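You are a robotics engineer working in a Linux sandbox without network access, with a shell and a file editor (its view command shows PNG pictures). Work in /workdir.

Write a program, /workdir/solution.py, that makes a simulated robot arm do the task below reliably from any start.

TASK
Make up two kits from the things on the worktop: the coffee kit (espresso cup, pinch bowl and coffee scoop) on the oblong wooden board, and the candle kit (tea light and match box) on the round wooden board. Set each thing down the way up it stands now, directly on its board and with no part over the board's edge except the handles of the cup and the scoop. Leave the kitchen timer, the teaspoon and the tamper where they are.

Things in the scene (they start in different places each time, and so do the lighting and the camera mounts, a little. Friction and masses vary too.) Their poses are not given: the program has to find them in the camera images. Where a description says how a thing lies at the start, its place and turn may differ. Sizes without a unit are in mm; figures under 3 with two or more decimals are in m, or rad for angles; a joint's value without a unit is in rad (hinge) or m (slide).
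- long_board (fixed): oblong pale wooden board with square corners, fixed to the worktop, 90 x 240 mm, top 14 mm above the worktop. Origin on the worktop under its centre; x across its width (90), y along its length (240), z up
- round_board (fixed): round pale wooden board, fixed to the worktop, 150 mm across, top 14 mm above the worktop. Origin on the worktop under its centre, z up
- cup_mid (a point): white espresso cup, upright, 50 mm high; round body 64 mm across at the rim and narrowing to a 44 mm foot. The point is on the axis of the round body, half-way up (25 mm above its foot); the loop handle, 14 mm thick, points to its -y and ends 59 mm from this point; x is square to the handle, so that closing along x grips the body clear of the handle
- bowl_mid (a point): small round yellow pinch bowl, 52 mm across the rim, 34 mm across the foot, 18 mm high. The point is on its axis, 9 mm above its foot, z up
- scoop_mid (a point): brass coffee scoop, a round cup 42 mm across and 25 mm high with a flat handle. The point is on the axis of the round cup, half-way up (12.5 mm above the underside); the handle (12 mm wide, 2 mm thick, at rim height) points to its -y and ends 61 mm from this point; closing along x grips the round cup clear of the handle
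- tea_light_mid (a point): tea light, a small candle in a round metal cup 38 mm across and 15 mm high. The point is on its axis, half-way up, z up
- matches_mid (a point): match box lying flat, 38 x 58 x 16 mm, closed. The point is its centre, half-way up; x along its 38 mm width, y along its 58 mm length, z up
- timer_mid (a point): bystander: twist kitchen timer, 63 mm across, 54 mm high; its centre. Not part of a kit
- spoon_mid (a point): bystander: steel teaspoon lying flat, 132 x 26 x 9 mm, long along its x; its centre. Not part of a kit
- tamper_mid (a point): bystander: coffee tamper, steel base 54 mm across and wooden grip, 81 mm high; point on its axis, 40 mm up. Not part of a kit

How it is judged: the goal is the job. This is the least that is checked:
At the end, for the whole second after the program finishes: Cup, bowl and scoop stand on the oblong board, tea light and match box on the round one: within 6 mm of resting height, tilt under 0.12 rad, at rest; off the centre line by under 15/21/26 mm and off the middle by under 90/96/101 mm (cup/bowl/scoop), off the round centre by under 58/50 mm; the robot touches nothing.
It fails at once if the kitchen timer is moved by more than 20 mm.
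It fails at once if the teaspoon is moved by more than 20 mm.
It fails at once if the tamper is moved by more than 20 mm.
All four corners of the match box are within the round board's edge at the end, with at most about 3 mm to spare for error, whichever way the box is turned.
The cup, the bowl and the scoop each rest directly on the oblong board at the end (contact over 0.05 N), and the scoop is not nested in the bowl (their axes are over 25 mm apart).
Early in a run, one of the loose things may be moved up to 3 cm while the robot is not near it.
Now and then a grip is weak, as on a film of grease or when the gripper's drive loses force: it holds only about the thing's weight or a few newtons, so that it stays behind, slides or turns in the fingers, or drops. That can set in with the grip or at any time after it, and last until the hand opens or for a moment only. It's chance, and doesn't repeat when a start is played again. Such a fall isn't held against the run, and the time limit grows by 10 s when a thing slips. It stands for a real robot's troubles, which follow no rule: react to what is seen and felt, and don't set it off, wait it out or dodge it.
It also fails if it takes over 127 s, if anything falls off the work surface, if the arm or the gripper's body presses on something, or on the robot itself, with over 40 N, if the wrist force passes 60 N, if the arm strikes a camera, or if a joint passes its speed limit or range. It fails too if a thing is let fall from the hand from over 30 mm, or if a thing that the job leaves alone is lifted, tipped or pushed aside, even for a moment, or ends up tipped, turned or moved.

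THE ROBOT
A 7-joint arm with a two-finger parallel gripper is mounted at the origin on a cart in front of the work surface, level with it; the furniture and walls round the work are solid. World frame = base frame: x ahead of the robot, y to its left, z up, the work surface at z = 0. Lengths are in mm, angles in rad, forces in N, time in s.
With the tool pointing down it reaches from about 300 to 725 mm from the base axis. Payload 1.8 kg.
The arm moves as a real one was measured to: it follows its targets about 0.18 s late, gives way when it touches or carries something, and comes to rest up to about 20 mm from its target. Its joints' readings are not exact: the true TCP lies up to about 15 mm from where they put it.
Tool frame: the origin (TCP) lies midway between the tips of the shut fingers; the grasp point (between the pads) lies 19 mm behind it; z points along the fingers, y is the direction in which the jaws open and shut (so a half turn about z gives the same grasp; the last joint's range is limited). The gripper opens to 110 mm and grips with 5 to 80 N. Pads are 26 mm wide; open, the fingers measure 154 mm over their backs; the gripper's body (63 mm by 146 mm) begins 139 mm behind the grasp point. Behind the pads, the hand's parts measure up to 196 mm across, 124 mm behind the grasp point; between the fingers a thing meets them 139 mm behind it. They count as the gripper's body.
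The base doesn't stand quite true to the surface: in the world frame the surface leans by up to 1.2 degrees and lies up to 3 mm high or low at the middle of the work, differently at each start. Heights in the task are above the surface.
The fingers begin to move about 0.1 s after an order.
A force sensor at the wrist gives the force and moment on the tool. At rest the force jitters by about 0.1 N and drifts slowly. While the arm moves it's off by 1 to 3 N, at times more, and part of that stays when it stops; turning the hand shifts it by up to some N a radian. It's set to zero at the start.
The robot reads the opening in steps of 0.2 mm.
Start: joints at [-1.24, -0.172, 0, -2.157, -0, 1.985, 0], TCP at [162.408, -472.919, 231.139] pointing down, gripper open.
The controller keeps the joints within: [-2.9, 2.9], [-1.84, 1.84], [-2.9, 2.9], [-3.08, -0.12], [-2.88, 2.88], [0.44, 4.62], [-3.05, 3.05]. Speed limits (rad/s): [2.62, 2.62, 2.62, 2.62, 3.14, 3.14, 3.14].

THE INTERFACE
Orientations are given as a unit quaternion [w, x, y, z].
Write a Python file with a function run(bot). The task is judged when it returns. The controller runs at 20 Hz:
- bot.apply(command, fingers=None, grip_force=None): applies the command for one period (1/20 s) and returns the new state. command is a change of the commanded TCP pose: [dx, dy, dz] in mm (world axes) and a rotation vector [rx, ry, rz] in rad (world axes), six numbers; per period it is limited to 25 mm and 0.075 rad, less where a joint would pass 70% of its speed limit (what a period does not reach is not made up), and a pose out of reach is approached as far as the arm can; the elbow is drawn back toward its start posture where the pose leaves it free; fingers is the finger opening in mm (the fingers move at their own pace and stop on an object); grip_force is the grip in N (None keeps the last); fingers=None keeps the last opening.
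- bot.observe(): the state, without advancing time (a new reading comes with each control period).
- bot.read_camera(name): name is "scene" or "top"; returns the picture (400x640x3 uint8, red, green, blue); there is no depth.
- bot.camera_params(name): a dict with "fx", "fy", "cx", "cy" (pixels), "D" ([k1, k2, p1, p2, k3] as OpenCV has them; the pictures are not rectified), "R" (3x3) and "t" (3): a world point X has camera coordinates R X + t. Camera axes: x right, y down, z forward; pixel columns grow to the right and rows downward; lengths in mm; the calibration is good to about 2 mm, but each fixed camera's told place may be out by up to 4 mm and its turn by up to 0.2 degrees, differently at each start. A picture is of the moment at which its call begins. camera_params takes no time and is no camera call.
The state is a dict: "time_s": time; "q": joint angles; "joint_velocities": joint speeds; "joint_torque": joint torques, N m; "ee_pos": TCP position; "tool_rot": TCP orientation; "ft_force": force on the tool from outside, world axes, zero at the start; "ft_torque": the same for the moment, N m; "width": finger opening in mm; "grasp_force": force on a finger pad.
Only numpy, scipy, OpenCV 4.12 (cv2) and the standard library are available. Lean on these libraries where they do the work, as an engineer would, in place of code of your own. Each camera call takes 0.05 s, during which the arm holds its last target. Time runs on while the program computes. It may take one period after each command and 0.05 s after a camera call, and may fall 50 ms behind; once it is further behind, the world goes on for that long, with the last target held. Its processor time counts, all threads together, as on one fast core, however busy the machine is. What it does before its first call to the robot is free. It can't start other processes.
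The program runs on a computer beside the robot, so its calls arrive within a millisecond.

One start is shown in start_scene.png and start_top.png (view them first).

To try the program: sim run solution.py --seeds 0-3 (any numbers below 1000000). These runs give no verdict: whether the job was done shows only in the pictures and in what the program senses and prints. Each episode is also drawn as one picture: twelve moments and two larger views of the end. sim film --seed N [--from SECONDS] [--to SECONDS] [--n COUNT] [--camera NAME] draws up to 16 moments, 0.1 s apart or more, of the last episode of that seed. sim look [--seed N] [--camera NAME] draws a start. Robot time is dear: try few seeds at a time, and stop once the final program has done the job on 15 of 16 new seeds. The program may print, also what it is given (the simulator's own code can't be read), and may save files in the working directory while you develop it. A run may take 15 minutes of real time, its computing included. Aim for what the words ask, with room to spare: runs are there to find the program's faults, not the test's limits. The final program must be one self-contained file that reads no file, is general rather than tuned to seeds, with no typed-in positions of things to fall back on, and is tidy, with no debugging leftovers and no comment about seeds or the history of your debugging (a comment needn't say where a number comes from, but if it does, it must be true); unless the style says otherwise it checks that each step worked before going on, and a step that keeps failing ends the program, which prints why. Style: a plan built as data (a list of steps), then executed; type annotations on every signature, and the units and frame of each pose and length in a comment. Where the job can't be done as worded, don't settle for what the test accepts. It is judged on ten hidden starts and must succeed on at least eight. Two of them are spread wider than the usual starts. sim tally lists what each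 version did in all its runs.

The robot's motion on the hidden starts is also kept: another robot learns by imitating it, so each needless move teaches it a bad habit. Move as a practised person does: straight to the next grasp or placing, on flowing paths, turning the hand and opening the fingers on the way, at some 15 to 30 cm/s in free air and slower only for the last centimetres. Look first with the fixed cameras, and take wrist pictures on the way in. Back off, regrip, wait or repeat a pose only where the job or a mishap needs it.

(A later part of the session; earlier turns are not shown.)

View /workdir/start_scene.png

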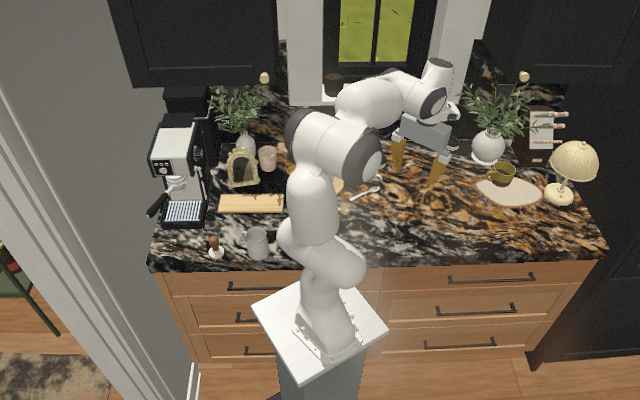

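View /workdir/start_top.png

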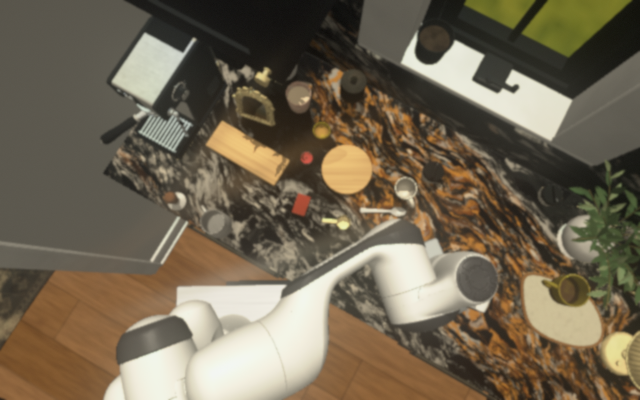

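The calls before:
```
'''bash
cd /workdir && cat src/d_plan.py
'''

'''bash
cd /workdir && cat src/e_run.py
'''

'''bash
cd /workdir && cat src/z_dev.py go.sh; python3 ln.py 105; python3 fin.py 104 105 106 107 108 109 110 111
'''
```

```text


# ------------------------------------------------------------------------ grasps and paths
# A hand pose is an array of the TCP's x, y, z (mm, work frame), the yaw of tool x (rad), the
# hand's tilt toward tool x (rad) and the fingers' opening (mm).

Z, YAW, TILT, OPENING = 2, 3, 4, 5
TILTS = (0.0, 0.15, -0.15, 0.3, -0.3, 0.45, -0.45, 0.6, -0.6)  # rad, to duck the wall cabinet
TILT_COST = 5.0  # s per rad; all costs are counted as seconds
FREE_SPEED, RISE_SPEED, FALL_SPEED, FEEL_SPEED = 240.0, 130.0, 110.0, 24.0  # mm/s
TURN_SPEED = 1.1  # rad/s
SMOOTHING = np.hanning(15)[1:-1] / np.hanning(15).sum()  # rounds a path's corners
TIP_GAP = 1.5  # mm left under the fingertips when gripping a low thing
TIP_HEIGHT = {"cup": 22.0}  # mm above its underside; the other things are low
RELEASE_PLAY = 18.0  # mm by which the fingers open to let go
# The ways to vary a path: more lift at its start, at its end and in its middle, and a swerve to
# the left (all mm), and how much earlier the hand tilts (as a share); and their costs per unit.
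DETOURS = ((0, 15, 30, 50), (0, 15, 30, 50), (0, 20, 45), (0, 40, -40, 80, -80, 130, -130),
           (0, 0.4, -0.4))
DETOUR_COSTS = (0.004, 0.004, 0.004, 0.004, 0.5)
WORST_PATH_COST = 60.0  # s; a path that costs more runs well into something


def hand_points(opening: float) -> Array:
    """Points (mm, tool frame) on the hand, close together near the fingertips."""
    backs = (0, 12, 24, 36, 50, 80)
    fingers = [(x * PAD_HALF_WIDTH, side * (opening / 2 + y * thickness), -back)
               for back, thickness in zip(backs, np.interp(backs, FINGER_BACK, FINGER_THICKNESS))
               for side, x, y in itertools.product((1, -1), (-1, 0, 1), (0, 1))]
    return np.concatenate([*hand_parts(opening)[:3], fingers])


SHUT_HAND, HAND_SPREAD = hand_points(0), hand_points(1) - hand_points(0)  # mm; per mm of opening


@dataclass(frozen=True)
class Hold:
    """How a thing sits in the hand."""
    name: str
    width: float  # mm between the pads
    turn: float  # rad, its yaw less the hand's
    tilt: float  # rad, the hand's
    ahead: float  # mm from the TCP to its axis, along the hand's yaw
    below: float  # mm from the TCP down to its underside

    def hand_pose(self, xy: Array, base: float, yaw: float, play: float) -> Array:
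        """The hand pose at yaw (rad) for the thing at xy and base, opened by play (all mm)."""
        return np.r_[xy - self.ahead * heading(yaw), base + self.below, yaw, self.tilt,
                     self.width + play]

    def spot(self, pose: Array) -> Spot:
        """Where the thing is at this hand pose."""
        return Spot(pose[:2] + self.ahead * heading(pose[YAW]), pose[YAW] + self.turn,
                    pose[Z] - self.below)

    def points(self, poses: Array) -> Array:
        """Points on the thing (mm, work frame) for each of the hand poses."""
        shape, spot = SHAPES[self.name], self.spot(np.zeros(6))
        local = at_height(body_outline(self.name, spot), spot.base)
        if shape.handle_end:
            xy = [spot.xy + reach * heading(spot.yaw + side * shape.handle_width / 2 / reach)
                  for reach in (shape.handle_end, shape.handle_end - 18) for side in (1, -1)]
            local = np.r_[local, at_height(np.array(xy), spot.base + shape.handle_underside)]
        yaw = poses[:, YAW, None]
        xy = local[:, :1] * heading(yaw) + local[:, 1:2] * heading(yaw + np.pi / 2)
        return poses[:, None, :3] + at_height(xy, local[:, 2])


Delivery = tuple[float, Hold, Array, Array]  # cost (s), hold, hand poses to grasp and to place


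def tool_rotation(poses: Array) -> Rotation:
    """The tool's orientation in the work frame at hand poses."""
    return Rotation.from_euler("ZY", poses[..., YAW:OPENING]) * Rotation.from_euler("x", np.pi)


def posture(poses: Array) -> tuple[Array, Array]:
    """The links' 4x4 poses (mm, work frame) at each hand pose, with the elbow straight up as
    the controller keeps it, and the cost (s) of coming near the joints' limits."""
    def unit(vectors: Array) -> Array:
        return vectors / np.linalg.norm(vectors, axis=-1, keepdims=True)

    def frame(origin: Array, y: Array, z: Array) -> Array:
        columns = np.stack(np.broadcast_arrays(np.cross(y, z), y, z, origin), -1)
        return np.concatenate([columns, np.broadcast_to(np.eye(4)[3:], (len(poses), 1, 4))], 1)

    _, tool_y, tool_z = tool_rotation(poses).as_matrix().transpose(2, 0, 1)
    up, crank = np.array([0, 0, 1.0]), DH[3][0]
    upper, lower = np.hypot(DH[2][1], crank), np.hypot(DH[4][1], crank)
    shoulder, last_joint = DH[0][1] * up, poses[:, :3] - DH[7][1] * tool_z
    forearm = unit(last_joint * [1, 1, 0])
    for _ in range(3):
        side = unit(np.cross(forearm, tool_z))
        wrist = last_joint - DH[6][0] * np.cross(tool_z, side)
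        out, span = unit(wrist * [1, 1, 0]), np.linalg.norm(wrist - shoulder, axis=-1)[:, None]
        rise = np.arcsin((wrist - shoulder)[:, 2:] / span)
        bends = [np.arccos(np.clip((span ** 2 + a * a - b * b) / (2 * span * a), -1, 1))
                 + np.arcsin(crank / a) for a, b in ((upper, lower), (lower, upper))]
        upper_arm, forearm = (np.cos(pitch) * out + np.sin(pitch) * up
                              for pitch in (rise + bends[0], rise - bends[1]))
    left, elbow = np.cross(up, out), shoulder + DH[2][1] * upper_arm
    frames = [frame(shoulder, left, up), frame(shoulder, -upper_arm, left),
              frame(elbow, left, upper_arm),
              frame(elbow + crank * np.cross(left, upper_arm), forearm, -left),
              frame(wrist, side, forearm), frame(wrist, -tool_z, -side),
              frame(last_joint, tool_y, tool_z), frame(poses[:, :3], tool_y, tool_z)]
    twist = np.arctan2(-side[:, 0], side[:, 1]) - poses[:, YAW]  # rad, roughly the last joint's
    bend = (np.cross(forearm, tool_z) * left).sum(1)  # the wrist flips over if this passes zero
    strain = [(span[:, 0] - 660) / 15, (240 - span[:, 0]) / 10, (abs(twist) - 2.5) / 0.07,
              (0.32 - bend) / 0.03, (0.55 - (side * left).sum(1)) / 0.06]
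    return np.stack(frames, 1), (np.maximum(strain, 0) ** 2).sum(0)


def obstacles(spots: dict[str, Spot], *left_out: str) -> Array:
    """The furniture and the things at these spots as prisms, but for those left out."""
    prisms = list(FURNITURE)
    for name in sorted(spots.keys() - set(left_out)):
        shape, spot = SHAPES.get(name, ANYTHING), spots[name]
        width = FOOT_WIDTH.get(name, shape.width)
        berth = 22 if name in BYSTANDERS else 12
        prisms.append(prism(spot, (0, 0), (max(shape.length, width), width),
                            shape.is_round * width / 2, (-30, shape.height), berth))
        if shape.handle_end:
            prisms.append(prism(spot, (shape.handle_end / 2, 0), (shape.handle_end, shape.handle_width),
                                0, (-30, shape.handle_height + 3), berth))
    return np.array(prisms)


def survey(poses: Array, prisms: Array, hold: Hold | None) -> tuple[Array, Array]:
    """For each hand pose, the clearance (mm) to each prism and the cost (s) of the posture."""
    frames, strain = posture(poses)

    def placed(link: int, points: Array) -> Array:
        return points @ frames[:, link, :3, :3].transpose(0, 2, 1) + frames[:, link, None, :3, 3]

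    points = placed(TOOL, SHUT_HAND + HAND_SPREAD * poses[:, OPENING, None, None])
    if hold:
        points = np.concatenate([points, hold.points(poses)], 1)
    gaps = clearances(poses[:, :3], prisms)
    near = gaps.min(0) < 110 + prisms[:, -2].clip(max=150)
    gaps[:, near] = clearances(points, prisms[near]).min(1)
    capsules = [capsule for capsule in ARM_CAPSULES + HAND_CAPSULES[:1] if capsule[0] >= WRIST - 1]
    balls = np.concatenate([placed(link, np.linspace(a, b, 4)) for link, a, b, _ in capsules], 1)
    radii = np.repeat([capsule[3] for capsule in capsules], 4)[:, None]
    fixed = gaps[:, :len(FURNITURE)]
    np.minimum(fixed, (clearances(balls, FURNITURE) - radii).min(1), out=fixed)
    return gaps, strain


def crowding(gaps: Array, prisms: Array, berths: Array | None = None) -> Array:
    """The cost (s) of clearances (mm) that fall short of the prisms' berths, or of those given."""
    shortfall = np.maximum((prisms[:, -1] if berths is None else berths) - gaps, 0)
    return (0.05 * shortfall ** 2).sum(-1)


def layouts(board: str, spots: dict[str, Spot], placed: set[str]) -> list[dict[str, Array]]:
    """Ways to lay out a board's kit (mm, work frame) that agree with what is placed already."""
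    spot = spots[board]
    if board == "long board":
        offsets, yaws = {"cup": 69, "bowl": -4, "scoop": -76}, spot.yaw + np.array([0, np.pi])
    else:
        offsets, yaws = {"tea light": 36, "match box": -26}, np.arange(8) * np.pi / 4
    options = [{name: spot.xy + offset * heading(yaw) for name, offset in offsets.items()}
               for yaw in yaws]
    misfit = [sum(np.linalg.norm(option[name] - spots[name].xy) for name in placed & offsets.keys())
              for option in options]
    return [option for option, off in zip(options, misfit) if off < min(misfit) + 12]


def travel_time(start: Array, ends: Array) -> Array:
    """Roughly the time (s) from one hand pose to others, with a little extra for turning."""
    turning = abs(ends[..., YAW] - start[..., YAW]) / TURN_SPEED
    going = np.linalg.norm(ends[..., :2] - start[..., :2], axis=-1) / FREE_SPEED
    return np.maximum(turning, going) + 0.3 * turning


def grasp_options(name: str, spots: dict[str, Spot], start: Array,
                  tilt: float) -> list[tuple[float, Hold, Array]]:
    """The best grasps of a thing at one tilt (rad), with the hand turned either way, each as
    (cost in s, hold, hand pose)."""
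    shape, spot = SHAPES[name], spots[name]
    if shape.handle_end:
        skews = np.arange(-3, 4)
        grips = [(skew * shape.width / 245, shape.width, 0.35 * skew ** 2) for skew in skews]
    elif shape.is_round:
        grips = [(spot.yaw - start[YAW] + k * np.pi / 12, shape.width, 0) for k in range(12)]
    else:
        grips = [(0, shape.width, 0), (np.pi / 2, shape.length, 1)]
    below = max(TIP_HEIGHT.get(name, 0), TIP_GAP + PAD_HALF_WIDTH * abs(np.sin(tilt)))
    ahead = np.tan(tilt) * (shape.height - 2 - below)
    bearing, options = np.arctan2(spot.xy[1], spot.xy[0]), []
    for (turn, width, cost), flip, play in itertools.product(grips, (0, np.pi), (30, 16)):
        hold = Hold(name, width, turn + flip, tilt, ahead, below)
        yaw = bearing + wrap(spot.yaw - hold.turn - bearing)
        options.append((cost + (30 - play) / 7, hold, hold.hand_pose(spot.xy, spot.base, yaw, play)))
    costs, holds, poses = zip(*options)
    poses, prisms = np.array(poses), obstacles(spots, name)
    costs = costs + site_cost(poses, prisms, shape.height - below + 15) + travel_time(start, poses)
    order = np.argsort(costs)
    leftward = poses[order, YAW] > bearing
    return [(costs[k] + TILT_COST * abs(tilt), holds[k], poses[k])
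            for k in (*order[leftward][:3], *order[~leftward][:3])]


def site_cost(poses: Array, prisms: Array, lift: float) -> Array:
    """The cost (s) of standing at hand poses and of rising from them by lift (mm)."""
    gaps, strain = survey(np.r_[poses, poses + lift * np.eye(6)[Z]], prisms, None)
    return (crowding(gaps, prisms) + strain).reshape(2, -1).max(0)


def best_placing(grasps: list[tuple[float, Hold, Array]], spots: dict[str, Spot],
                 placed: set[str]) -> Delivery:
    """The cheapest way from one of the grasps to the board: cost (s), hold, both hand poses."""
    name, results = grasps[0][1].name, []
    board = BOARD_OF[name]
    for layout in layouts(board, spots, placed):
        xy = layout[name]
        yaws = np.arctan2(xy[1], xy[0]) + np.linspace(-2.4, 2.4, 21)
        prisms = obstacles(spots, name, board)
        kept_free = np.array([*prisms] + [
            prism(Spot(layout[other]), (0, 0), (SHAPES[other].length,) * 2,
                  SHAPES[other].length / 2, (0, 99), 12) for other in layout.keys() - placed - {name}])
        sites: dict[float, tuple[Array, Array]] = {}
        for cost, hold, grasp in grasps:
            if hold.width not in sites:
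                poses = np.array([hold.hand_pose(xy, BOARD_HEIGHT, yaw, RELEASE_PLAY) for yaw in yaws])
                sites[hold.width] = poses, site_cost(poses, prisms, SHAPES[name].height - hold.below + 15)
            poses, costs = sites[hold.width]
            gaps = clearances(hold.points(poses), kept_free).min(1)
            costs = cost + costs + crowding(gaps, kept_free) + travel_time(grasp, poses)
            results.append((float(costs.min()), hold, grasp, poses[costs.argmin()]))
    return min(results, key=lambda result: result[0])


def best_delivery(name: str, spots: dict[str, Spot], placed: set[str],
                  start: Array) -> Delivery:
    """The cheapest way to deliver a thing from a hand pose: cost (s), hold, grasp and placing."""
    best, least = None, 0.0
    for tilt in TILTS:
        if best and best[0] < least + TILT_COST * abs(tilt) + 0.5:
            break
        option = best_placing(grasp_options(name, spots, start, tilt), spots, placed)
        if best is None or option[0] < best[0]:
            best, least = option, travel_time(start, option[2]) + travel_time(option[2], option[3])
    return best


def timed_path(corners: list[Array], speeds: list[float]) -> Array:
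    """Hand poses, one per period, flowing through the corners at the legs' speeds (mm/s)."""
    x, y, z, yaw, tilt, _ = np.transpose(corners)
    turning = np.maximum(abs(np.diff(yaw)), 0.8 * abs(np.diff(yaw - np.arctan2(y, x))))
    turning = np.hypot(turning * (1 + 1.5 * abs(tilt[1:])), 2 * np.diff(tilt)) / TURN_SPEED
    going = np.linalg.norm(np.diff([x, y, z]), axis=0) / speeds
    times = np.r_[0, np.cumsum(np.maximum(going, turning))]
    half = PERIOD * (len(SMOOTHING) // 2)
    ticks = np.arange(-half, times[-1] + half + PERIOD, PERIOD)
    straight = np.array([np.interp(ticks, times, column) for column in np.transpose(corners)]).T
    return ndimage.convolve1d(straight, SMOOTHING, axis=0, mode="nearest")


def arch(start: Array, goal: Array, lifts: tuple[float, float], feel: float,
         detour: tuple[float, ...]) -> Array:
    """A path between hand poses that rises and falls by lifts (mm) at its ends, and if feel (mm)
    is given, goes slowly from that far above the goal to below it. detour is one of DETOURS."""
    first, last, higher, aside, tilt_bias = detour
    up, along, shares = np.eye(6)[Z], goal - start, np.linspace(0, 1, 7)
    across = np.r_[-along[1], along[0], np.zeros(4)] / max(distance(start, goal), 100)
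    leave, arrive = start + (lifts[0] + first) * up, goal + (lifts[1] + last) * up
    bulge = (higher + distance(start, goal) / 40) * up + aside * across
    corners = leave + np.outer(shares, arrive - leave) + np.outer(np.sin(np.pi * shares), bulge)
    corners[:, TILT] += along[TILT] * tilt_bias * (1 - abs(2 * shares - 1))
    corners[len(shares) // 2:, OPENING] = goal[OPENING]
    tail = [goal + feel * up, goal - 20 * up] if feel else [goal + 3 * up, goal]
    speeds = [RISE_SPEED, *[FREE_SPEED] * (len(shares) - 1), FALL_SPEED, FEEL_SPEED]
    return timed_path([start, *corners, *tail], speeds)


def best_path(start: Array, goal: Array, lifts: tuple[float, float], feel: float,
              spots: dict[str, Spot], hold: Hold | None) -> Array:
    """The arch with the least detour that keeps clear of the furniture and of things at spots.
    A held thing goes low, and round the other things rather than over them."""
    held = [hold.name] if hold else []
    prisms, loose = obstacles(spots, *held), obstacles(spots, *held, *KITS)
    ends = np.array([start, goal])
    end_gaps, end_strain = survey(ends, prisms, hold)

    def price(detour: tuple[float, ...]) -> float:
        return np.abs(detour) @ DETOUR_COSTS + 0.01 * sum(detour[:3]) * len(held)

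    @functools.cache
    def cost(detour: tuple[float, ...]) -> float:
        path = arch(start, goal, lifts, 0.0, detour)[::2]
        gaps, strain = survey(path, prisms, hold)
        # Near its ends a path cannot keep further off than the ends themselves do.
        away = np.linalg.norm((path[:, None] - ends) * [1, 1, 0, 40, 200, 0], axis=-1)
        berths = np.minimum((end_gaps + 0.4 * away[..., None]).min(1), prisms[:, -1] + 2)
        trouble = crowding(gaps, prisms, berths) + np.maximum(strain - end_strain.max(), 0)
        total = trouble.max() + trouble.mean() + price(detour)
        if hold:
            beside = clearances(at_height(path[:, :2], 0.0), loose).min() - hold.width / 2
            total += 0.5 * (beside < 0)
        return float(total)

    best = (0.0,) * len(DETOURS)
    while cost(best) > price(best) + 0.25:
        variants = [best[:k] + (value,) + best[k + 1:]
                    for k, values in enumerate(DETOURS) for value in values]
        better = min((detour for detour in variants if price(detour) < cost(best)), key=cost)
        if cost(better) > cost(best) - 0.05:
            break
        best = better
    if cost(best) > WORST_PATH_COST:
        raise Mishap("there is no clear way")
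    return arch(start, goal, lifts, feel, best)


def best_viewpoint(start: Array, points: Array, camera: Camera, spots: dict[str, Spot],
                   tried: list[Array]) -> Array:
    """The nearest hand pose, away from those tried, that lets the camera see these points (mm,
    work frame)."""
    bearing = np.arctan2(start[1], start[0])
    yaw = np.clip(start[YAW] - bearing, -1.6, 1.6) + bearing / 2
    poses = np.array([[*(radius * heading(angle)), 110, yaw + angle / 2, 0, start[OPENING]]
                      for radius in range(420, 701, 50) for angle in np.arange(-1.25, 0.2, 0.08)])
    hidden = np.array([camera.hidden(points, frames, 25).mean() for frames in posture(poses)[0]])
    stale = [any(distance(pose, other) < 120 for other in tried) for pose in poses]
    costs = (site_cost(poses, obstacles(spots), 10) + travel_time(start, poses)
             + 20 * hidden + 3 * np.sign(hidden) + 30 * np.array(stale))
    return poses[costs.argmin()]
```

```text


# -------------------------------------------------------------------------------- the arm

GRIP_FORCE = 15.0  # N
CLOSING_SPEED = 130.0  # mm/s
PAD_TOUCH = 0.7  # N on an open finger that counts as a touch
SET_DOWN_FORCE = 2.5  # N upward on the tool that counts as a touch where one is expected
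KNOCK_FORCE = 9.0  # N on the tool that stops any move


def difference(pose: Array, other: Array) -> Array:
    """The shift (mm) and turn (rad) in the work frame that lead from other to a hand pose."""
    turn = tool_rotation(pose) * tool_rotation(other).inv()
    return np.r_[(pose - other)[:3], turn.as_rotvec()]


class Arm:
    """Makes the true hand follow hand poses, against the joints' lag, friction and errors."""

    # A model of the arm, fitted to its motion: springs and dampers at the joints and at the
    # flange pull it toward its target, against friction and inertia. Only the ratios matter.
    JOINT_SPRING = np.diag([30, 7, 30, 18, 26, 8, 17])  # N m/rad
    JOINT_DAMPER = np.diag([3.7, 2.5, 2.2, 3.6, 0.9, 0.1, 1.5])  # N m s/rad
    FLANGE_SPRING = np.diag([265e-6] * 3 + [15.4] * 3)  # N m/mm^2, N m/rad
    FLANGE_DAMPER = np.diag([21e-6] * 3 + [1.8] * 3)  # N m s/mm^2, N m s/rad
    FRICTION = np.array([0.48, 0.44, 0.39, 0.62, 0.62, 0.41, 0.59])  # N m
    MASSES = ((3, 4.3), (4, 2.2), (6, 0.8))  # kg, at the origins of these rows of DH
    HAND_MASS = 1.4  # kg, at the flange
    FLANGE = (0, 0, -235)  # mm, tool frame
    DEAD_TIME = 0.085  # s, the part of LAG in which the arm does not respond at all
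    GAIN = 0.4  # on the error in the hand's pose
    RATE = 3.0  # 1/s, at which that error is integrated
    BRAKE = 0.035  # s, the gain on the error in the hand's velocity
    CREEP = 0.03  # rad/s of a joint, from which on most of its friction is made up for
    URGE = 3.0  # 1/s, the speed wanted per unit of error

    def __init__(self, bot: Any, calibration: Calibration) -> None:
        self.bot, self.calibration = bot, calibration
        self.state = bot.observe()
        # These three are shifts (mm) and turns (rad) along the work frame's axes.
        self.error = np.zeros(6)  # from the hand to where it should be by now
        self.lead = np.zeros(6)  # from the aim to the command, but for the integrated error
        self.owed = np.zeros(6)  # of the command, still to be sent
        self.gripping = False
        self.picture_next = False  # whether the next command has to last through a picture
        self.free_force = self.state["ft_force"]  # N, world axes, the reading without contact
        self.aim = self.pose()
        self.restart(self.aim)

    def measure(self) -> tuple[Array, Rotation]:
        """The TCP's position (mm) and the tool's orientation in the work frame."""
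        tool = self.calibration.frames(self.state["q"])[TOOL]
        return (self.calibration.work_from_world(tool[:3, 3]),
                self.calibration.lean().inv() * Rotation.from_matrix(tool[:3, :3]))

    def pose(self) -> Array:
        """The hand pose as measured."""
        position, rotation = self.measure()
        yaw, tilt, _ = rotation.as_euler("ZYX")
        rough_yaw = np.arctan2(position[1], position[0]) - self.state["q"][-1]
        return np.r_[position, rough_yaw + wrap(yaw - rough_yaw), tilt, self.state["width"]]

    def restart(self, pose: Array) -> None:
        """Drop the move in hand and aim at resting at this hand pose."""
        self.owed += difference(pose, self.aim)
        self.aim, self.history = pose, [(self.state["time_s"], pose)]

    @contextlib.contextmanager
    def unmoved(self) -> Iterator[None]:
        """Keep the resting arm where it is while the calibration changes."""
        before = self.measure()[0]
        yield
        self.aim = self.aim + np.r_[self.measure()[0] - before, 0, 0, 0]
        self.restart(self.aim)

    def aimed_at(self, time: float) -> Array:
        """The hand pose that was aimed at, at a recent time (s)."""
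        times, poses = zip(*self.history)
        return np.array([np.interp(time, times, column) for column in np.transpose(poses)])

    def needed_lead(self, velocity: Array, acceleration: Array, due_velocity: Array) -> Array:
        """How far (mm, rad) the target must lead the hand for it to take on a velocity (per s)
        and an acceleration (per s^2) and to lose its error; by now it should have due_velocity."""
        frames = link_frames(self.state["q"])

        def jacobian(link: int, point: Any = (0, 0, 0)) -> Array:
            axes = frames[:TOOL, :3, 2] * (np.arange(TOOL) <= link)[:, None]
            arms = to_world(frames[link], point) - frames[:TOOL, :3, 3]
            return np.c_[np.cross(axes, arms), axes].T

        tcp, flange = jacobian(TOOL), jacobian(TOOL, self.FLANGE)
        lumps = [(jacobian(link), mass) for link, mass in self.MASSES] + [(flange, self.HAND_MASS)]
        inertia = sum(1e-6 * mass * moves[:3].T @ moves[:3] for moves, mass in lumps)
        speeds, wanted, speeding = (linalg.pinv(tcp) @ np.c_[
            velocity, velocity + self.URGE * self.error, acceleration]).T
        torque = ((self.JOINT_DAMPER + flange.T @ self.FLANGE_DAMPER @ flange) @ speeds
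                  + inertia @ speeding + self.FRICTION * np.tanh(wanted / self.CREEP))
        stretch = linalg.solve(self.JOINT_SPRING + flange.T @ self.FLANGE_SPRING @ flange, torque)
        too_slow = due_velocity - tcp @ self.state["joint_velocities"]
        return tcp @ stretch + self.GAIN * self.error + self.BRAKE * too_slow

    def step(self, pose: Array) -> None:
        """Aim at this hand pose for one period; the hand is to be there LAG later."""
        now = self.bot.observe()["time_s"]
        waited = [(now, self.aim)] * int(now > self.state["time_s"] + 2 * PERIOD)
        self.history = self.history[-12:] + waited + [(now + PERIOD, pose)]

        def speed_at(time: float) -> Array:
            return difference(self.aimed_at(time + 0.04), self.aimed_at(time - 0.04)) / 0.08

        past, soon = self.state["time_s"] - LAG, now + PERIOD + self.DEAD_TIME - LAG
        due, (position, rotation) = self.aimed_at(past), self.measure()
        self.error = np.r_[due[:3] - position, (tool_rotation(due) * rotation.inv()).as_rotvec()]
        before, after = speed_at(soon - PERIOD), speed_at(soon + PERIOD)
        lead = difference(self.aimed_at(soon), pose) + self.needed_lead(
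            (before + after) / 2, (after - before) / (2 * PERIOD), speed_at(past))
        if self.picture_next:
            lead, self.picture_next = lead + after * PERIOD / 2, False
        self.owed += difference(pose, self.aim) + lead - self.lead + self.RATE * PERIOD * self.error
        command = self.owed / max(1, np.linalg.norm(self.owed[:3]) / 24.5,
                                  np.linalg.norm(self.owed[3:]) / 0.074)
        self.state = self.bot.apply(command, fingers=0.0 if self.gripping else float(pose[OPENING]),
                                    grip_force=GRIP_FORCE)
        self.owed, self.aim, self.lead = self.owed - command, pose, lead

    def push(self) -> Array:
        """The force (N, world axes) of whatever the tool is touching."""
        return self.state["ft_force"] - self.free_force

    def touches(self, feeling: bool) -> bool:
        """Whether the hand has met something; when feeling, a light touch is enough."""
        light = (self.push()[Z] > SET_DOWN_FORCE if self.gripping
                 else self.state["grasp_force"] > PAD_TOUCH)
        return bool(feeling and light or np.linalg.norm(self.push()) > KNOCK_FORCE)

    def follow(self, path: Array, feel_below: float, check: Callable[[Array], None]) -> bool:
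        """Follow a path and return whether it ended in a touch. Light touches count on the way
        down, below the TCP height feel_below (mm). Each period, check is given the rest of the
        path; if it raises a Mishap, the arm brakes."""
        path, summit, index = np.r_[path, path[[-1, -1]]], path[:, Z].argmax(), 2
        while index < len(path):
            self.step(path[index])
            position = self.measure()[0]
            feeling = index > summit and position[Z] < feel_below
            if index > 7 and self.touches(feeling):
                due = self.aimed_at(self.state["time_s"] - LAG)
                self.restart(np.r_[position + [0, 0, 1], due[YAW:]])
                return True
            if np.linalg.norm(self.error[:3]) > 25:
                self.restart(np.r_[position, self.aim[YAW:]])
                self.step(self.aim)
                raise Mishap("the arm is held back")
            drift = 0.1 if feeling else 0.3  # N per period
            self.free_force = self.free_force + np.clip(0.2 * self.push(), -drift, drift)
            try:
                check(path[index:])
            except Mishap:
                for share in (0.8, 0.6, 0.4, 0.2, 0):
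                    self.step(self.aim + share * (path[index] - path[index - 1]))
                raise
            # A picture takes a period, in which the path goes on.
            index += 1 + int(self.bot.observe()["time_s"] > self.state["time_s"] + PERIOD / 2)
        return False

    def settle(self, pose: Array) -> None:
        """Return to a hand pose that has only just been left."""
        self.restart(pose)
        for period in range(12):
            self.step(pose)
            if period >= 3 and self.error[Z] > -1.5:
                break

    def move_fingers(self, opening: float) -> None:
        """Hold the arm still for one period, with the fingers ordered to opening (mm)."""
        self.step(np.r_[self.aim[:OPENING], opening])

    def close(self, width: float) -> None:
        """Shut the fingers gently on a thing of this width (mm), until they stop."""
        for opening in np.arange(self.state["width"] - 8, width - 8, -CLOSING_SPEED * PERIOD):
            self.move_fingers(opening)
        self.gripping = True
        for period in range(20):
            before = self.state["width"]
            self.move_fingers(before)
            if period >= 2 and abs(self.state["width"] - before) < 0.5:
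                break

    def open(self, opening: float) -> None:
        """Open the fingers to opening (mm)."""
        self.gripping = False
        for _ in range(30):
            self.move_fingers(opening)
            if self.state["width"] > opening - 4:
                return
        raise Failure("the fingers do not open")


# ------------------------------------------------------------------------------- the plan

MAX_TRIES = 4  # of one step, and of delivering one thing


@dataclass(frozen=True)
class Step:
    """One step of the plan: a method of Job, and the things that it is done to."""
    action: Callable[..., None]
    things: tuple[str, ...]

    def __str__(self) -> str:
        return f"{self.action.__name__.replace('_', ' ')} the {', '.join(self.things)}"


class Job:
    """The kitting job: makes the plan and carries out its steps."""

    def __init__(self, bot: Any) -> None:
        self.scene = Scene(bot)
        self.scene.first_look()
        self.arm = Arm(bot, self.scene.calibration)
        self.hold: Hold | None = None  # of the thing between the fingers
        self.clear_height = 0.0  # mm, to which the empty hand rises before it goes sideways
        self.watching: Iterator[None] = iter(())  # the work left on the latest picture
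        self.deliveries: Counter[str] = Counter()
        self.poor_viewpoints: list[Array] = []  # hand poses

    def placed(self) -> set[str]:
        """The things thought to be on their boards, leaving room for the rest of their kits."""
        spots, on_board = self.scene.spots, set(filter(self.scene.on_its_board, BOARD_OF))
        return {name for name in on_board if on_board.issuperset(KITS[BOARD_OF[name]])
                or any(distance(layout[name], spots[name].xy) < 12
                       for layout in layouts(BOARD_OF[name], spots, set()))}

    def make_plan(self) -> list[Step]:
        """The steps that are left: the deliveries, the handiest first, and a look at the kits."""
        scene, delivery = self.scene, (Job.reach_for, Job.grip, Job.carry, Job.let_go_of)
        if self.hold:
            actions = delivery[2 if self.arm.gripping else 1:]
            return [Step(action, (self.hold.name,)) for action in actions]
        scene.changed = False
        if lost := tuple(name for name in BOARD_OF if scene.misses[name] >= scene.LOST):
            return [Step(Job.look_for, lost)]
        plan, spots, placed, pose = [], scene.taken_spots(), self.placed(), self.arm.aim
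        waiting = [name for name in BOARD_OF if name not in placed and scene.located(name)]
        while waiting:
            _, hold, _, pose = min((best_delivery(name, spots, placed, pose) for name in waiting),
                                   key=functools.partial(self.priority, pose, spots, placed))
            plan += [Step(action, (hold.name,)) for action in delivery]
            spots[hold.name] = hold.spot(pose)
            placed.add(hold.name)
            waiting.remove(hold.name)
        if plan or not all(map(scene.located, BOARD_OF)):
            plan.append(Step(Job.look_for, tuple(BOARD_OF)))
        return plan

    def priority(self, start: Array, spots: dict[str, Spot], placed: set[str],
                 delivery: Delivery) -> float:
        """The cost (s) of doing a delivery next from the hand pose start, and not later. Things
        may still be moved early on, so then it matters most that the arm leaves them in view."""
        def unseen(name: str, pose: Array) -> float:
            around = at_height(spots[name].xy + 50 * RING, 10.0)
            return self.scene.top.hidden(around, posture(pose[None])[0][0]).mean() ** 0.5

        cost, hold, grasp, placing = delivery
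        others = [name for name in BOARD_OF if name in spots and name != hold.name]
        blindness = unseen(hold.name, start)
        if others and not placed:
            blindness += np.mean([unseen(name, placing) for name in others])
        return cost - distance(grasp, placing) / FREE_SPEED + blindness * (5 if len(placed) < 3 else 1)

    def execute(self) -> None:
        """Carry out the plan, making it anew after a mishap or when a thing has moved."""
        mishaps: Counter[Step] = Counter()
        while plan := self.make_plan():
            for step in plan:
                try:
                    step.action(self, *step.things)
                except Mishap as mishap:
                    print(f"Could not {step}: {mishap}.")
                    mishaps[step] += 1
                    if mishaps[step] == MAX_TRIES:
                        raise Failure(f"failed {MAX_TRIES} times to {step}") from mishap
                    break
                if self.scene.changed and self.hold is None:
                    break

    def glance(self) -> Iterator[None]:
        """Take a top picture on the move and work through it, a little in each period."""
        self.arm.picture_next = True
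        yield
        yield from self.scene.watch(thorough=False)
        yield from [None] * 3

    def travel(self, goal: Array, lifts: tuple[float, float], feel: float, feel_below: float,
               check: Callable[[], None] | None = None) -> bool:
        """Go to a hand pose (see arch and Arm.follow) while the top camera keeps watch."""
        scene, known = self.scene, dict(self.scene.spots)

        def watch(rest: Array) -> None:
            if check:
                check()
            if next(self.watching, "done") == "done" and distance(rest[0], goal) > 30:
                self.watching = self.glance()
            moved = {name: spot for name, spot in scene.spots.items()
                     if name not in known or distance(spot.xy, known[name].xy) > 10}
            if moved:
                known.update(moved)
                if survey(rest, obstacles(moved), self.hold)[0][:, len(FURNITURE):].min() < 3:
                    raise Mishap(f"the {', '.join(moved)} turned up in the way")

        start = self.arm.aim.copy()
        if self.hold:
            start[OPENING] = self.hold.width
        path = best_path(start, goal, lifts, feel, scene.taken_spots(), self.hold)
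        return self.arm.follow(path, feel_below, watch)

    def rise(self) -> float:
        """How far (mm) the empty hand has to rise before it goes sideways."""
        return max(self.clear_height - self.arm.aim[Z], 0.0)

    def release(self, spot: Spot, play: float, lost: bool = False) -> None:
        """Open the fingers by play (mm), and expect the thing that they had at this spot."""
        self.arm.open(self.hold.width + play)
        self.scene.expect(self.hold.name, spot, lost)
        self.clear_height = spot.base + SHAPES[self.hold.name].height + 18
        self.hold, self.watching = None, iter(())

    def reach_for(self, name: str) -> None:
        """Bring the open fingers round a thing; for a low one, down to what it stands on."""
        scene, arm, spot = self.scene, self.arm, self.scene.spots[name]
        if self.deliveries[name] == MAX_TRIES:
            raise Failure(f"the {name} does not stay in its place on the board")
        _, hold, grasp, _ = best_delivery(name, scene.taken_spots(), self.placed(), arm.aim)
        top, low = spot.base + SHAPES[name].height, name not in TIP_HEIGHT
        feel = scene.calibration.height_doubt(arm.state["q"], spot.xy)

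        def check() -> None:
            if not scene.located(name) or distance(scene.spots[name].xy, spot.xy) > 6:
                raise Mishap("it has moved")

        touched = self.travel(grasp, (self.rise(), top + 20 - grasp[Z]), feel * low, top + 10, check)
        tips_down = spot.base + PAD_HALF_WIDTH * abs(np.sin(hold.tilt))  # mm, the TCP's height
        self.clear_height = max(top, arm.aim[Z]) + 18
        if touched != low or low and arm.aim[Z] > tips_down + feel:
            arm.step(arm.aim)
            scene.expect(name, spot)
            raise Mishap("the fingers met something" if touched else "the fingers felt no surface")
        if low:
            with arm.unmoved():
                scene.calibration.use_touch(arm.state["q"], tips_down)
            arm.restart(np.r_[grasp[:2], arm.pose()[Z] + TIP_GAP, grasp[YAW:]])
        self.hold, scene.in_hand = hold, name

    def grip(self, name: str) -> None:
        """Shut the fingers, and check by their opening that they have the thing."""
        spot = self.scene.spots[name]
        self.arm.close(self.hold.width)
        pose = self.arm.pose()
        if not -12 < pose[OPENING] - self.hold.width < 3:
            self.release(spot, 30)
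            raise Mishap(f"the fingers stopped {pose[OPENING]:.0f} mm apart")
        self.hold = replace(self.hold, below=max(pose[Z] - spot.base, 0.0),
                            ahead=(spot.xy - pose[:2]) @ heading(pose[YAW]))

    def carry(self, name: str) -> None:
        """Carry the thing low to its board, and lower it until the board bears it."""
        scene, arm, hold = self.scene, self.arm, self.hold
        start, gripped = arm.aim, arm.state["width"]
        standing = start[Z] < scene.spots[name].base + hold.below + 3
        placing = best_placing([(0.0, hold, start)], scene.spots, self.placed() - {name})[3]
        placing[OPENING] = hold.width
        feel = scene.calibration.height_doubt(arm.state["q"], placing[:2])

        def check() -> None:
            if arm.state["width"] < gripped - 12:
                raise Slipped("it slipped from the fingers")
            if standing and arm.aim[Z] < start[Z] + 4 and arm.state["grasp_force"] < GRIP_FORCE / 3:
                raise WeakGrip("the grip is weak")

        try:
            touched = self.travel(placing, (24, feel + 10), feel, placing[Z] + feel, check)
        except WeakGrip:
            arm.settle(start)
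            arm.open(hold.width + RELEASE_PLAY)
            raise
        except Slipped:
            self.release(replace(hold.spot(arm.pose()), base=0.0), RELEASE_PLAY, lost=True)
            self.clear_height += BOARD_HEIGHT
            raise
        if not touched:
            raise Mishap("the board was not felt")
        if distance(arm.aim, placing) > 10 or arm.aim[Z] > placing[Z] + 20:
            arm.step(arm.aim)
            raise Mishap("it met something on the way")
        with arm.unmoved():
            scene.calibration.use_touch(arm.state["q"], placing[Z])

    def let_go_of(self, name: str) -> None:
        """Open the fingers, and look round from there."""
        self.release(replace(self.hold.spot(self.arm.pose()), base=BOARD_HEIGHT), RELEASE_PLAY)
        self.deliveries[name] += 1
        self.look_round()

    def look_round(self) -> None:
        """Calibrate on the resting arm, and update all the things."""
        with self.arm.unmoved():
            self.scene.picture(self.scene.rear, (TOOL,))
            self.watching = self.scene.watch(thorough=True)
            list(self.watching)

    def look_for(self, *names: str) -> None:
        """Draw the hand back so that the top camera shows those things it has yet to confirm."""
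        scene, points = self.scene, []
        for name in itertools.filterfalse(scene.located, names):
            if name in scene.spots:
                reach = max(SHAPES[name].length / 2, SHAPES[name].handle_end)
                reach += 25 * scene.misses[name]
                points += [scene.spots[name].xy + share * reach * RING for share in (0.5, 1)]
            else:
                points.append(GRID[FREE_WORKTOP][::211])
        viewpoint = best_viewpoint(self.arm.aim, at_height(np.concatenate(points), BOARD_HEIGHT),
                                   scene.top, scene.spots, self.poor_viewpoints)
        self.poor_viewpoints.append(viewpoint)
        if self.travel(viewpoint, (self.rise(), 3), 0.0, -np.inf):
            raise Mishap("the hand met something")
        self.look_round()
        if missing := list(itertools.filterfalse(scene.located, names)):
            raise Mishap(f"there is no sight of the {', '.join(missing)}")
        self.poor_viewpoints.clear()


def run(bot: Any) -> None:
    """Make up both kits, or print why that could not be done."""
    try:
        Job(bot).execute()
        print("Both kits are made up.")
    except Failure as failure:
        print(f"Stopped: {failure}.")
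```

```text


import pickle, traceback
_run = run
class _Rec:
    def __init__(s, bot): s.b=bot; s.log=[]; s.pics=[]; s.job=None; s.ev=[]
    def observe(s): return s.b.observe()
    def camera_params(s,n): return s.b.camera_params(n)
    def read_camera(s,n):
        st=s.b.observe(); im=s.b.read_camera(n); s.pics.append((n,st,im,dict(s.job.scene.spots) if s.job else {},s.job.scene.in_hand if s.job else None)); return im
    def apply(s,c,**k):
        st=s.b.apply(c,**k); a=s.job.arm; s.log.append((st,np.array(c),k,a.aim.copy(),a.error.copy(),a.calibration.error.copy())); return st
def run(bot):
    np.set_printoptions(suppress=True,linewidth=200,precision=2)
    r=_Rec(bot); lines=[]
    def say(*a): lines.append(' '.join(str(x) for x in ('%5.1f'%bot.observe()['time_s'],)+a))
    saved={}
    def wrapf(n):
        f=saved[n]=getattr(Job,n)
        @functools.wraps(f)
        def g(self,*a):
            r.job=self; t=bot.observe()['time_s']
            try: return f(self,*a)
            except Mishap as m: say('MISHAP',m); raise
            finally:
                r.ev.append((n,a,t,bot.observe()['time_s']))
                say(n,a[0] if len(a)==1 else '',self.arm.pose(),'F',self.arm.push(),'gf %.1f'%self.arm.state['grasp_force'], ('ahead %.1f below %.1f'%(self.hold.ahead,self.hold.below)) if self.hold and n in('grip','reach_for') else '')
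        setattr(Job,n,g)
    for n in ('make_plan','reach_for','grip','carry','let_go_of','look_for'): wrapf(n)
    tr=Scene.track; errs=[]
    def track(self,name,view,*a):
        old=self.spots.get(name); m=self.misses[name]; tr(self,name,view,*a); new=self.spots.get(name)
        if self.misses[name]>m: say('   miss',name)
        if new is not None and (old is None or old.seen<0<=new.seen or np.linalg.norm(old.xy-new.xy)>3):
            say('   see',name,view.camera.name,new.xy,'yaw %.2f sc %.2f base %d'%(new.yaw,new.score,new.base),'' if old is None else ('d',new.xy-old.xy,'dyaw %.2f last %.1f'%(wrap(new.yaw-old.yaw),old.seen)))
            if old is not None and old.score==0: errs.append('%s %.1f'%(name,np.linalg.norm(old.xy-new.xy)))
            if old is not None and old.seen>=0 and name in BOARD_OF and np.linalg.norm(old.xy-new.xy)>6: errs.append('MOVED %s %.0f t%.1f-%.1f'%(name,np.linalg.norm(old.xy-new.xy),old.seen,new.seen))
    Scene.track=track
    try: _run(r)
    except Exception: print(traceback.format_exc())
    finally:
        Scene.track=tr
        for n,f in saved.items(): setattr(Job,n,f)
        key='%.3f'%bot.camera_params('top')['t'][0]
        d=lambda S:{n:vars(s) for n,s in S.items()}
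        if r.job:
            S=r.job.scene.spots
            print('err',errs); print('margin',{n:round(float(inset(b,S[b],body_outline(n,S[n])).min()),1) for n,b in BOARD_OF.items() if n in S})
            G=[]
            for l in r.log[::2]:
                cal=r.job.scene.calibration; F=cal.frames(l[0]['q']); caps=ARM_CAPSULES[4:]+HAND_CAPSULES[:1]
                P=np.concatenate([to_world(F[k],np.linspace(a,b,6)) for k,a,b,_ in caps]+[to_world(F[7],hand_points(l[0]['width']))]); o=np.r_[cal.MIDDLE,cal.error[19]]; P=cal.lean().inv().apply(P-o)+[*o[:2],0]
                rad=np.zeros(len(P)); rad[:6*len(caps)]=np.repeat([c[3] for c in caps],6); G.append((clearances(P,FURNITURE)-rad[:,None]).min(0))
            G=np.min(G,0); Q=np.array([l[0]['q'] for l in r.log])
            print('furn %.0f (#%d) q5 %.2f q6 %.2f q7 %.2f tilt %.2f track %.1f looks %d'%(G.min(),G.argmin(),abs(Q[:,4]).max(),Q[:,5].max(),abs(Q[:,6]).max(),max(abs(l[3][4]) for l in r.log),max(np.linalg.norm(l[4][:3]) for l in r.log),sum(e[0]=='look_for' for e in r.ev)))
            say('cal',r.job.scene.calibration.error/r.job.scene.calibration.spread)
        pickle.dump(dict(log=r.log,pics=[(a,b,cv2.imencode('.png',c*(np.arange(400)<330)[:,None,None]*(abs(np.arange(640)-340)<220)[:,None],[cv2.IMWRITE_PNG_COMPRESSION,2])[1],d(s),h) for a,b,c,s,h in r.pics[:200]],ev=r.ev,lines=lines,spots=d(r.job.scene.spots) if r.job else {},top_p=bot.camera_params('top'),scene_p=bot.camera_params('scene')),open('/workdir/data/c_%s.pkl'%key,'wb'))
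        print('KEY',key)
#!/bin/bash
cd /workdir
cat src/[a-e]_*.py > solution.py; cat solution.py src/z_dev.py > dev.py
sim run dev.py --seeds $1 > run.log; grep -v -e KEY -e printed: run.log | sed 's/(forces smoothed.*limit)//'
python3 - <<'P'
import re,os
for blk in re.split(r'(?m)^(?=seed \d+:)',open('run.log').read()):
    m=re.match(r'seed (\d+):.*?KEY (\S+)',blk,re.S)
    if m: os.rename(f'data/c_{m[2]}.pkl',f'data/r{m[1]}.pkl')
P
seed 105
  0.1    see round board top [504.34   8.24] yaw 0.00 sc 0.99 base 0 
  0.2    see long board top [ 546.55 -401.88] yaw 0.88 sc 0.85 base 0 
  0.2    see tea light top [ 422.71 -215.44] yaw 0.00 sc 0.94 base 0 
  0.3    see match box top [ 370.98 -358.07] yaw 3.12 sc 0.71 base 0 
  0.3    see cup top [ 469.22 -121.8 ] yaw 4.79 sc 0.84 base 0 
  0.4    see bowl top [ 501.55 -248.05] yaw 0.00 sc 0.94 base 0 
  0.4    see scoop top [ 402.37 -284.4 ] yaw 5.04 sc 0.92 base 0 
  0.4    see timer top [ 427.42 -555.06] yaw 0.00 sc 0.63 base 0 
  0.4    see tamper top [412.2  141.78] yaw 0.00 sc 0.78 base 0 
  0.5    see teaspoon scene [ 320.16 -510.57] yaw 1.31 sc 0.71 base 0 
  0.9 make_plan  [ 166.83 -461.12  226.73   -1.2     0.02  110.52] F [0. 0. 0.] gf 0.0 
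  3.6 reach_for tea light [ 423.95 -217.53    0.38   -1.47    0.     68.04] F [-2.32  1.13 10.96] gf 6.3 ahead 0.0 below 1.5
  4.1 grip tea light [ 424.86 -216.25    1.2    -1.47   -0.     32.76] F [-0.29  0.01  0.38] gf 14.8 ahead -1.0 below 1.2
  6.7 carry tea light [503.45 -29.97  15.02  -1.5    0.    32.76] F [-3.28 -0.28 10.49] gf 16.3 
  7.2    see teaspoon top [ 317.35 -508.55] yaw 1.25 sc 0.79 base 0 ('d', array([-2.81,  2.02]), 'dyaw -0.06 last -inf')
  7.2 let_go_of tea light [504.   -30.21  15.23  -1.49  -0.    54.36] F [0.59 0.19 1.34] gf 0.6 
 10.1 reach_for bowl [ 501.35 -248.15    0.15   -1.5    -0.     82.08] F [-1.7   0.36  7.74] gf 4.6 ahead 0.0 below 1.5
 10.5 grip bowl [ 502.19 -248.78    0.76   -1.5    -0.     46.98] F [-1.14 -0.35  1.98] gf 15.1 ahead -0.7 below 0.8
 12.3 carry bowl [ 548.66 -399.72   14.63   -1.59   -0.     46.98] F [-0.32 -0.23  2.59] gf 15.1 
 12.6    see tea light top [503.38 -45.11] yaw 0.00 sc 0.89 base 14 ('d', array([  0.01, -16.16]), 'dyaw 0.03 last -inf')
 12.7 let_go_of bowl [ 549.15 -400.08   14.98   -1.59   -0.     68.22] F [ 0.03 -0.08  0.76] gf 0.0 
 13.4 make_plan  [ 549.15 -400.08   14.98   -1.59   -0.     68.22] F [ 0.03 -0.08  0.76] gf 0.0 
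 16.2 reach_for match box [ 370.22 -358.11    0.16   -0.03   -0.     68.04] F [-3.17  1.87 12.99] gf 7.3 ahead 0.0 below 1.5
 16.6 grip match box [ 372.96 -358.      1.52   -0.02   -0.01   37.44] F [0.   0.15 0.35] gf 15.0 ahead -2.0 below 1.5
 17.1    miss bowl
 18.1    see bowl top [ 545.04 -398.74] yaw 0.00 sc 0.96 base 14 ('d', array([-3.63,  0.25]), 'dyaw 0.09 last -inf')
 19.8 carry match box [505.92  31.89  15.52   0.06  -0.    37.44] F [-4.39  2.11 13.94] gf 15.2 
 20.1 let_go_of match box [507.47  31.82  15.78   0.07  -0.    52.56] F [-0.08  0.61  0.76] gf 0.0 
 20.4 make_plan  [507.47  31.82  15.78   0.07  -0.    52.56] F [-0.08  0.61  0.76] gf 0.0 
 23.3 reach_for scoop [ 402.79 -283.9     0.13   -1.29   -0.     72.  ] F [-2.06  0.78 11.65] gf 6.6 ahead 0.0 below 1.5
 23.8 grip scoop [ 403.87 -283.97    1.07   -1.29   -0.     38.16] F [-0.59 -0.39  0.73] gf 15.0 ahead -1.2 below 1.1
 24.1    see match box top [504.96  30.77] yaw 0.07 sc 0.88 base 14 ('d', array([ 1., -1.]), 'dyaw 0.00 last -inf')
 25.6 carry scoop [ 497.07 -460.04   14.93   -1.22    0.     38.16] F [-0.85  2.14  4.21] gf 15.0 
 26.0 let_go_of scoop [ 497.76 -460.69   14.96   -1.22   -0.     58.5 ] F [0.2  0.69 0.7 ] gf 0.0 
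 28.2    see scoop top [ 496.97 -461.32] yaw 5.08 sc 0.77 base 14 ('d', array([ 0.29, -2.37]), 'dyaw 0.02 last -inf')
 29.0 reach_for cup [ 470.11 -130.99   22.74   -1.49   -0.3    93.96] F [0.15 0.   0.03] gf 0.0 ahead -8.0 below 22.0
 29.5 grip cup [ 469.7  -131.44   22.56   -1.49   -0.3    58.86] F [ 0.15 -0.54  0.36] gf 15.0 ahead -9.7 below 22.6
 32.4 carry cup [ 601.66 -349.39   36.55   -0.05   -0.3    58.86] F [-1.24  0.57  3.13] gf 15.0 
 32.8    see scoop top [ 498.97 -464.32] yaw 5.06 sc 0.80 base 14 ('d', array([ 2., -3.]), 'dyaw -0.02 last 31.6')
 32.8 let_go_of cup [ 603.76 -350.12   37.96   -0.05   -0.31   80.28] F [-0.35  0.27  1.82] gf 0.0 
 34.9    see cup top [ 591.33 -350.26] yaw 6.28 sc 0.76 base 14 ('d', array([-0.69, -1.38]), 'dyaw 0.05 last -inf')
 36.1 reach_for tea light [503.67 -47.26  14.1   -0.84  -0.    68.04] F [-3.1  -0.66 10.36] gf 5.7 ahead 0.0 below 1.5
 36.5 grip tea light [504.79 -45.44  15.29  -0.84  -0.    34.74] F [0.34 0.41 1.69] gf 15.0 ahead -1.2 below 1.3
 37.3 MISHAP the grip is weak
 37.3 carry tea light [503.29 -45.19  15.2   -0.84   0.    52.2 ] F [-0.14 -0.43  0.52] gf 0.2 
 37.3 make_plan  [503.29 -45.19  15.2   -0.84   0.    52.2 ] F [-0.14 -0.43  0.52] gf 0.2 
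 37.6 grip tea light [503.26 -44.72  15.08  -0.84   0.    34.02] F [ 0.56 -0.49  0.12] gf 15.2 ahead 0.4 below 1.1
 38.8 carry tea light [503.29 -27.32  14.73  -1.02   0.    34.02] F [-2.73  1.09  9.38] gf 16.2 
 39.2 let_go_of tea light [503.53 -27.76  15.24  -1.02  -0.    54.36] F [-0.35  0.29  0.83] gf 0.4 
 39.2 make_plan  [503.53 -27.76  15.24  -1.02  -0.    54.36] F [-0.35  0.29  0.83] gf 0.4 
 40.9    see tea light top [502.48 -29.14] yaw 0.00 sc 0.91 base 14 ('d', array([-1. , -1.5]), 'dyaw 0.18 last -inf')
 41.0 look_for  [468.13  51.12 110.3   -0.93  -0.    55.98] F [-0.04 -0.5   0.08] gf 0.0 
 41.0 make_plan  [468.13  51.12 110.3   -0.93  -0.    55.98] F [-0.04 -0.5   0.08] gf 0.0 
 41.1 cal [-0.15  2.76  0.12  0.47  6.65 -5.78 -3.99  0.15  1.19 -0.5   1.45 -1.02 -0.7   0.42 -0.16  0.88 -1.04 -0.11  0.57  0.71 -0.53 -0.34]
```

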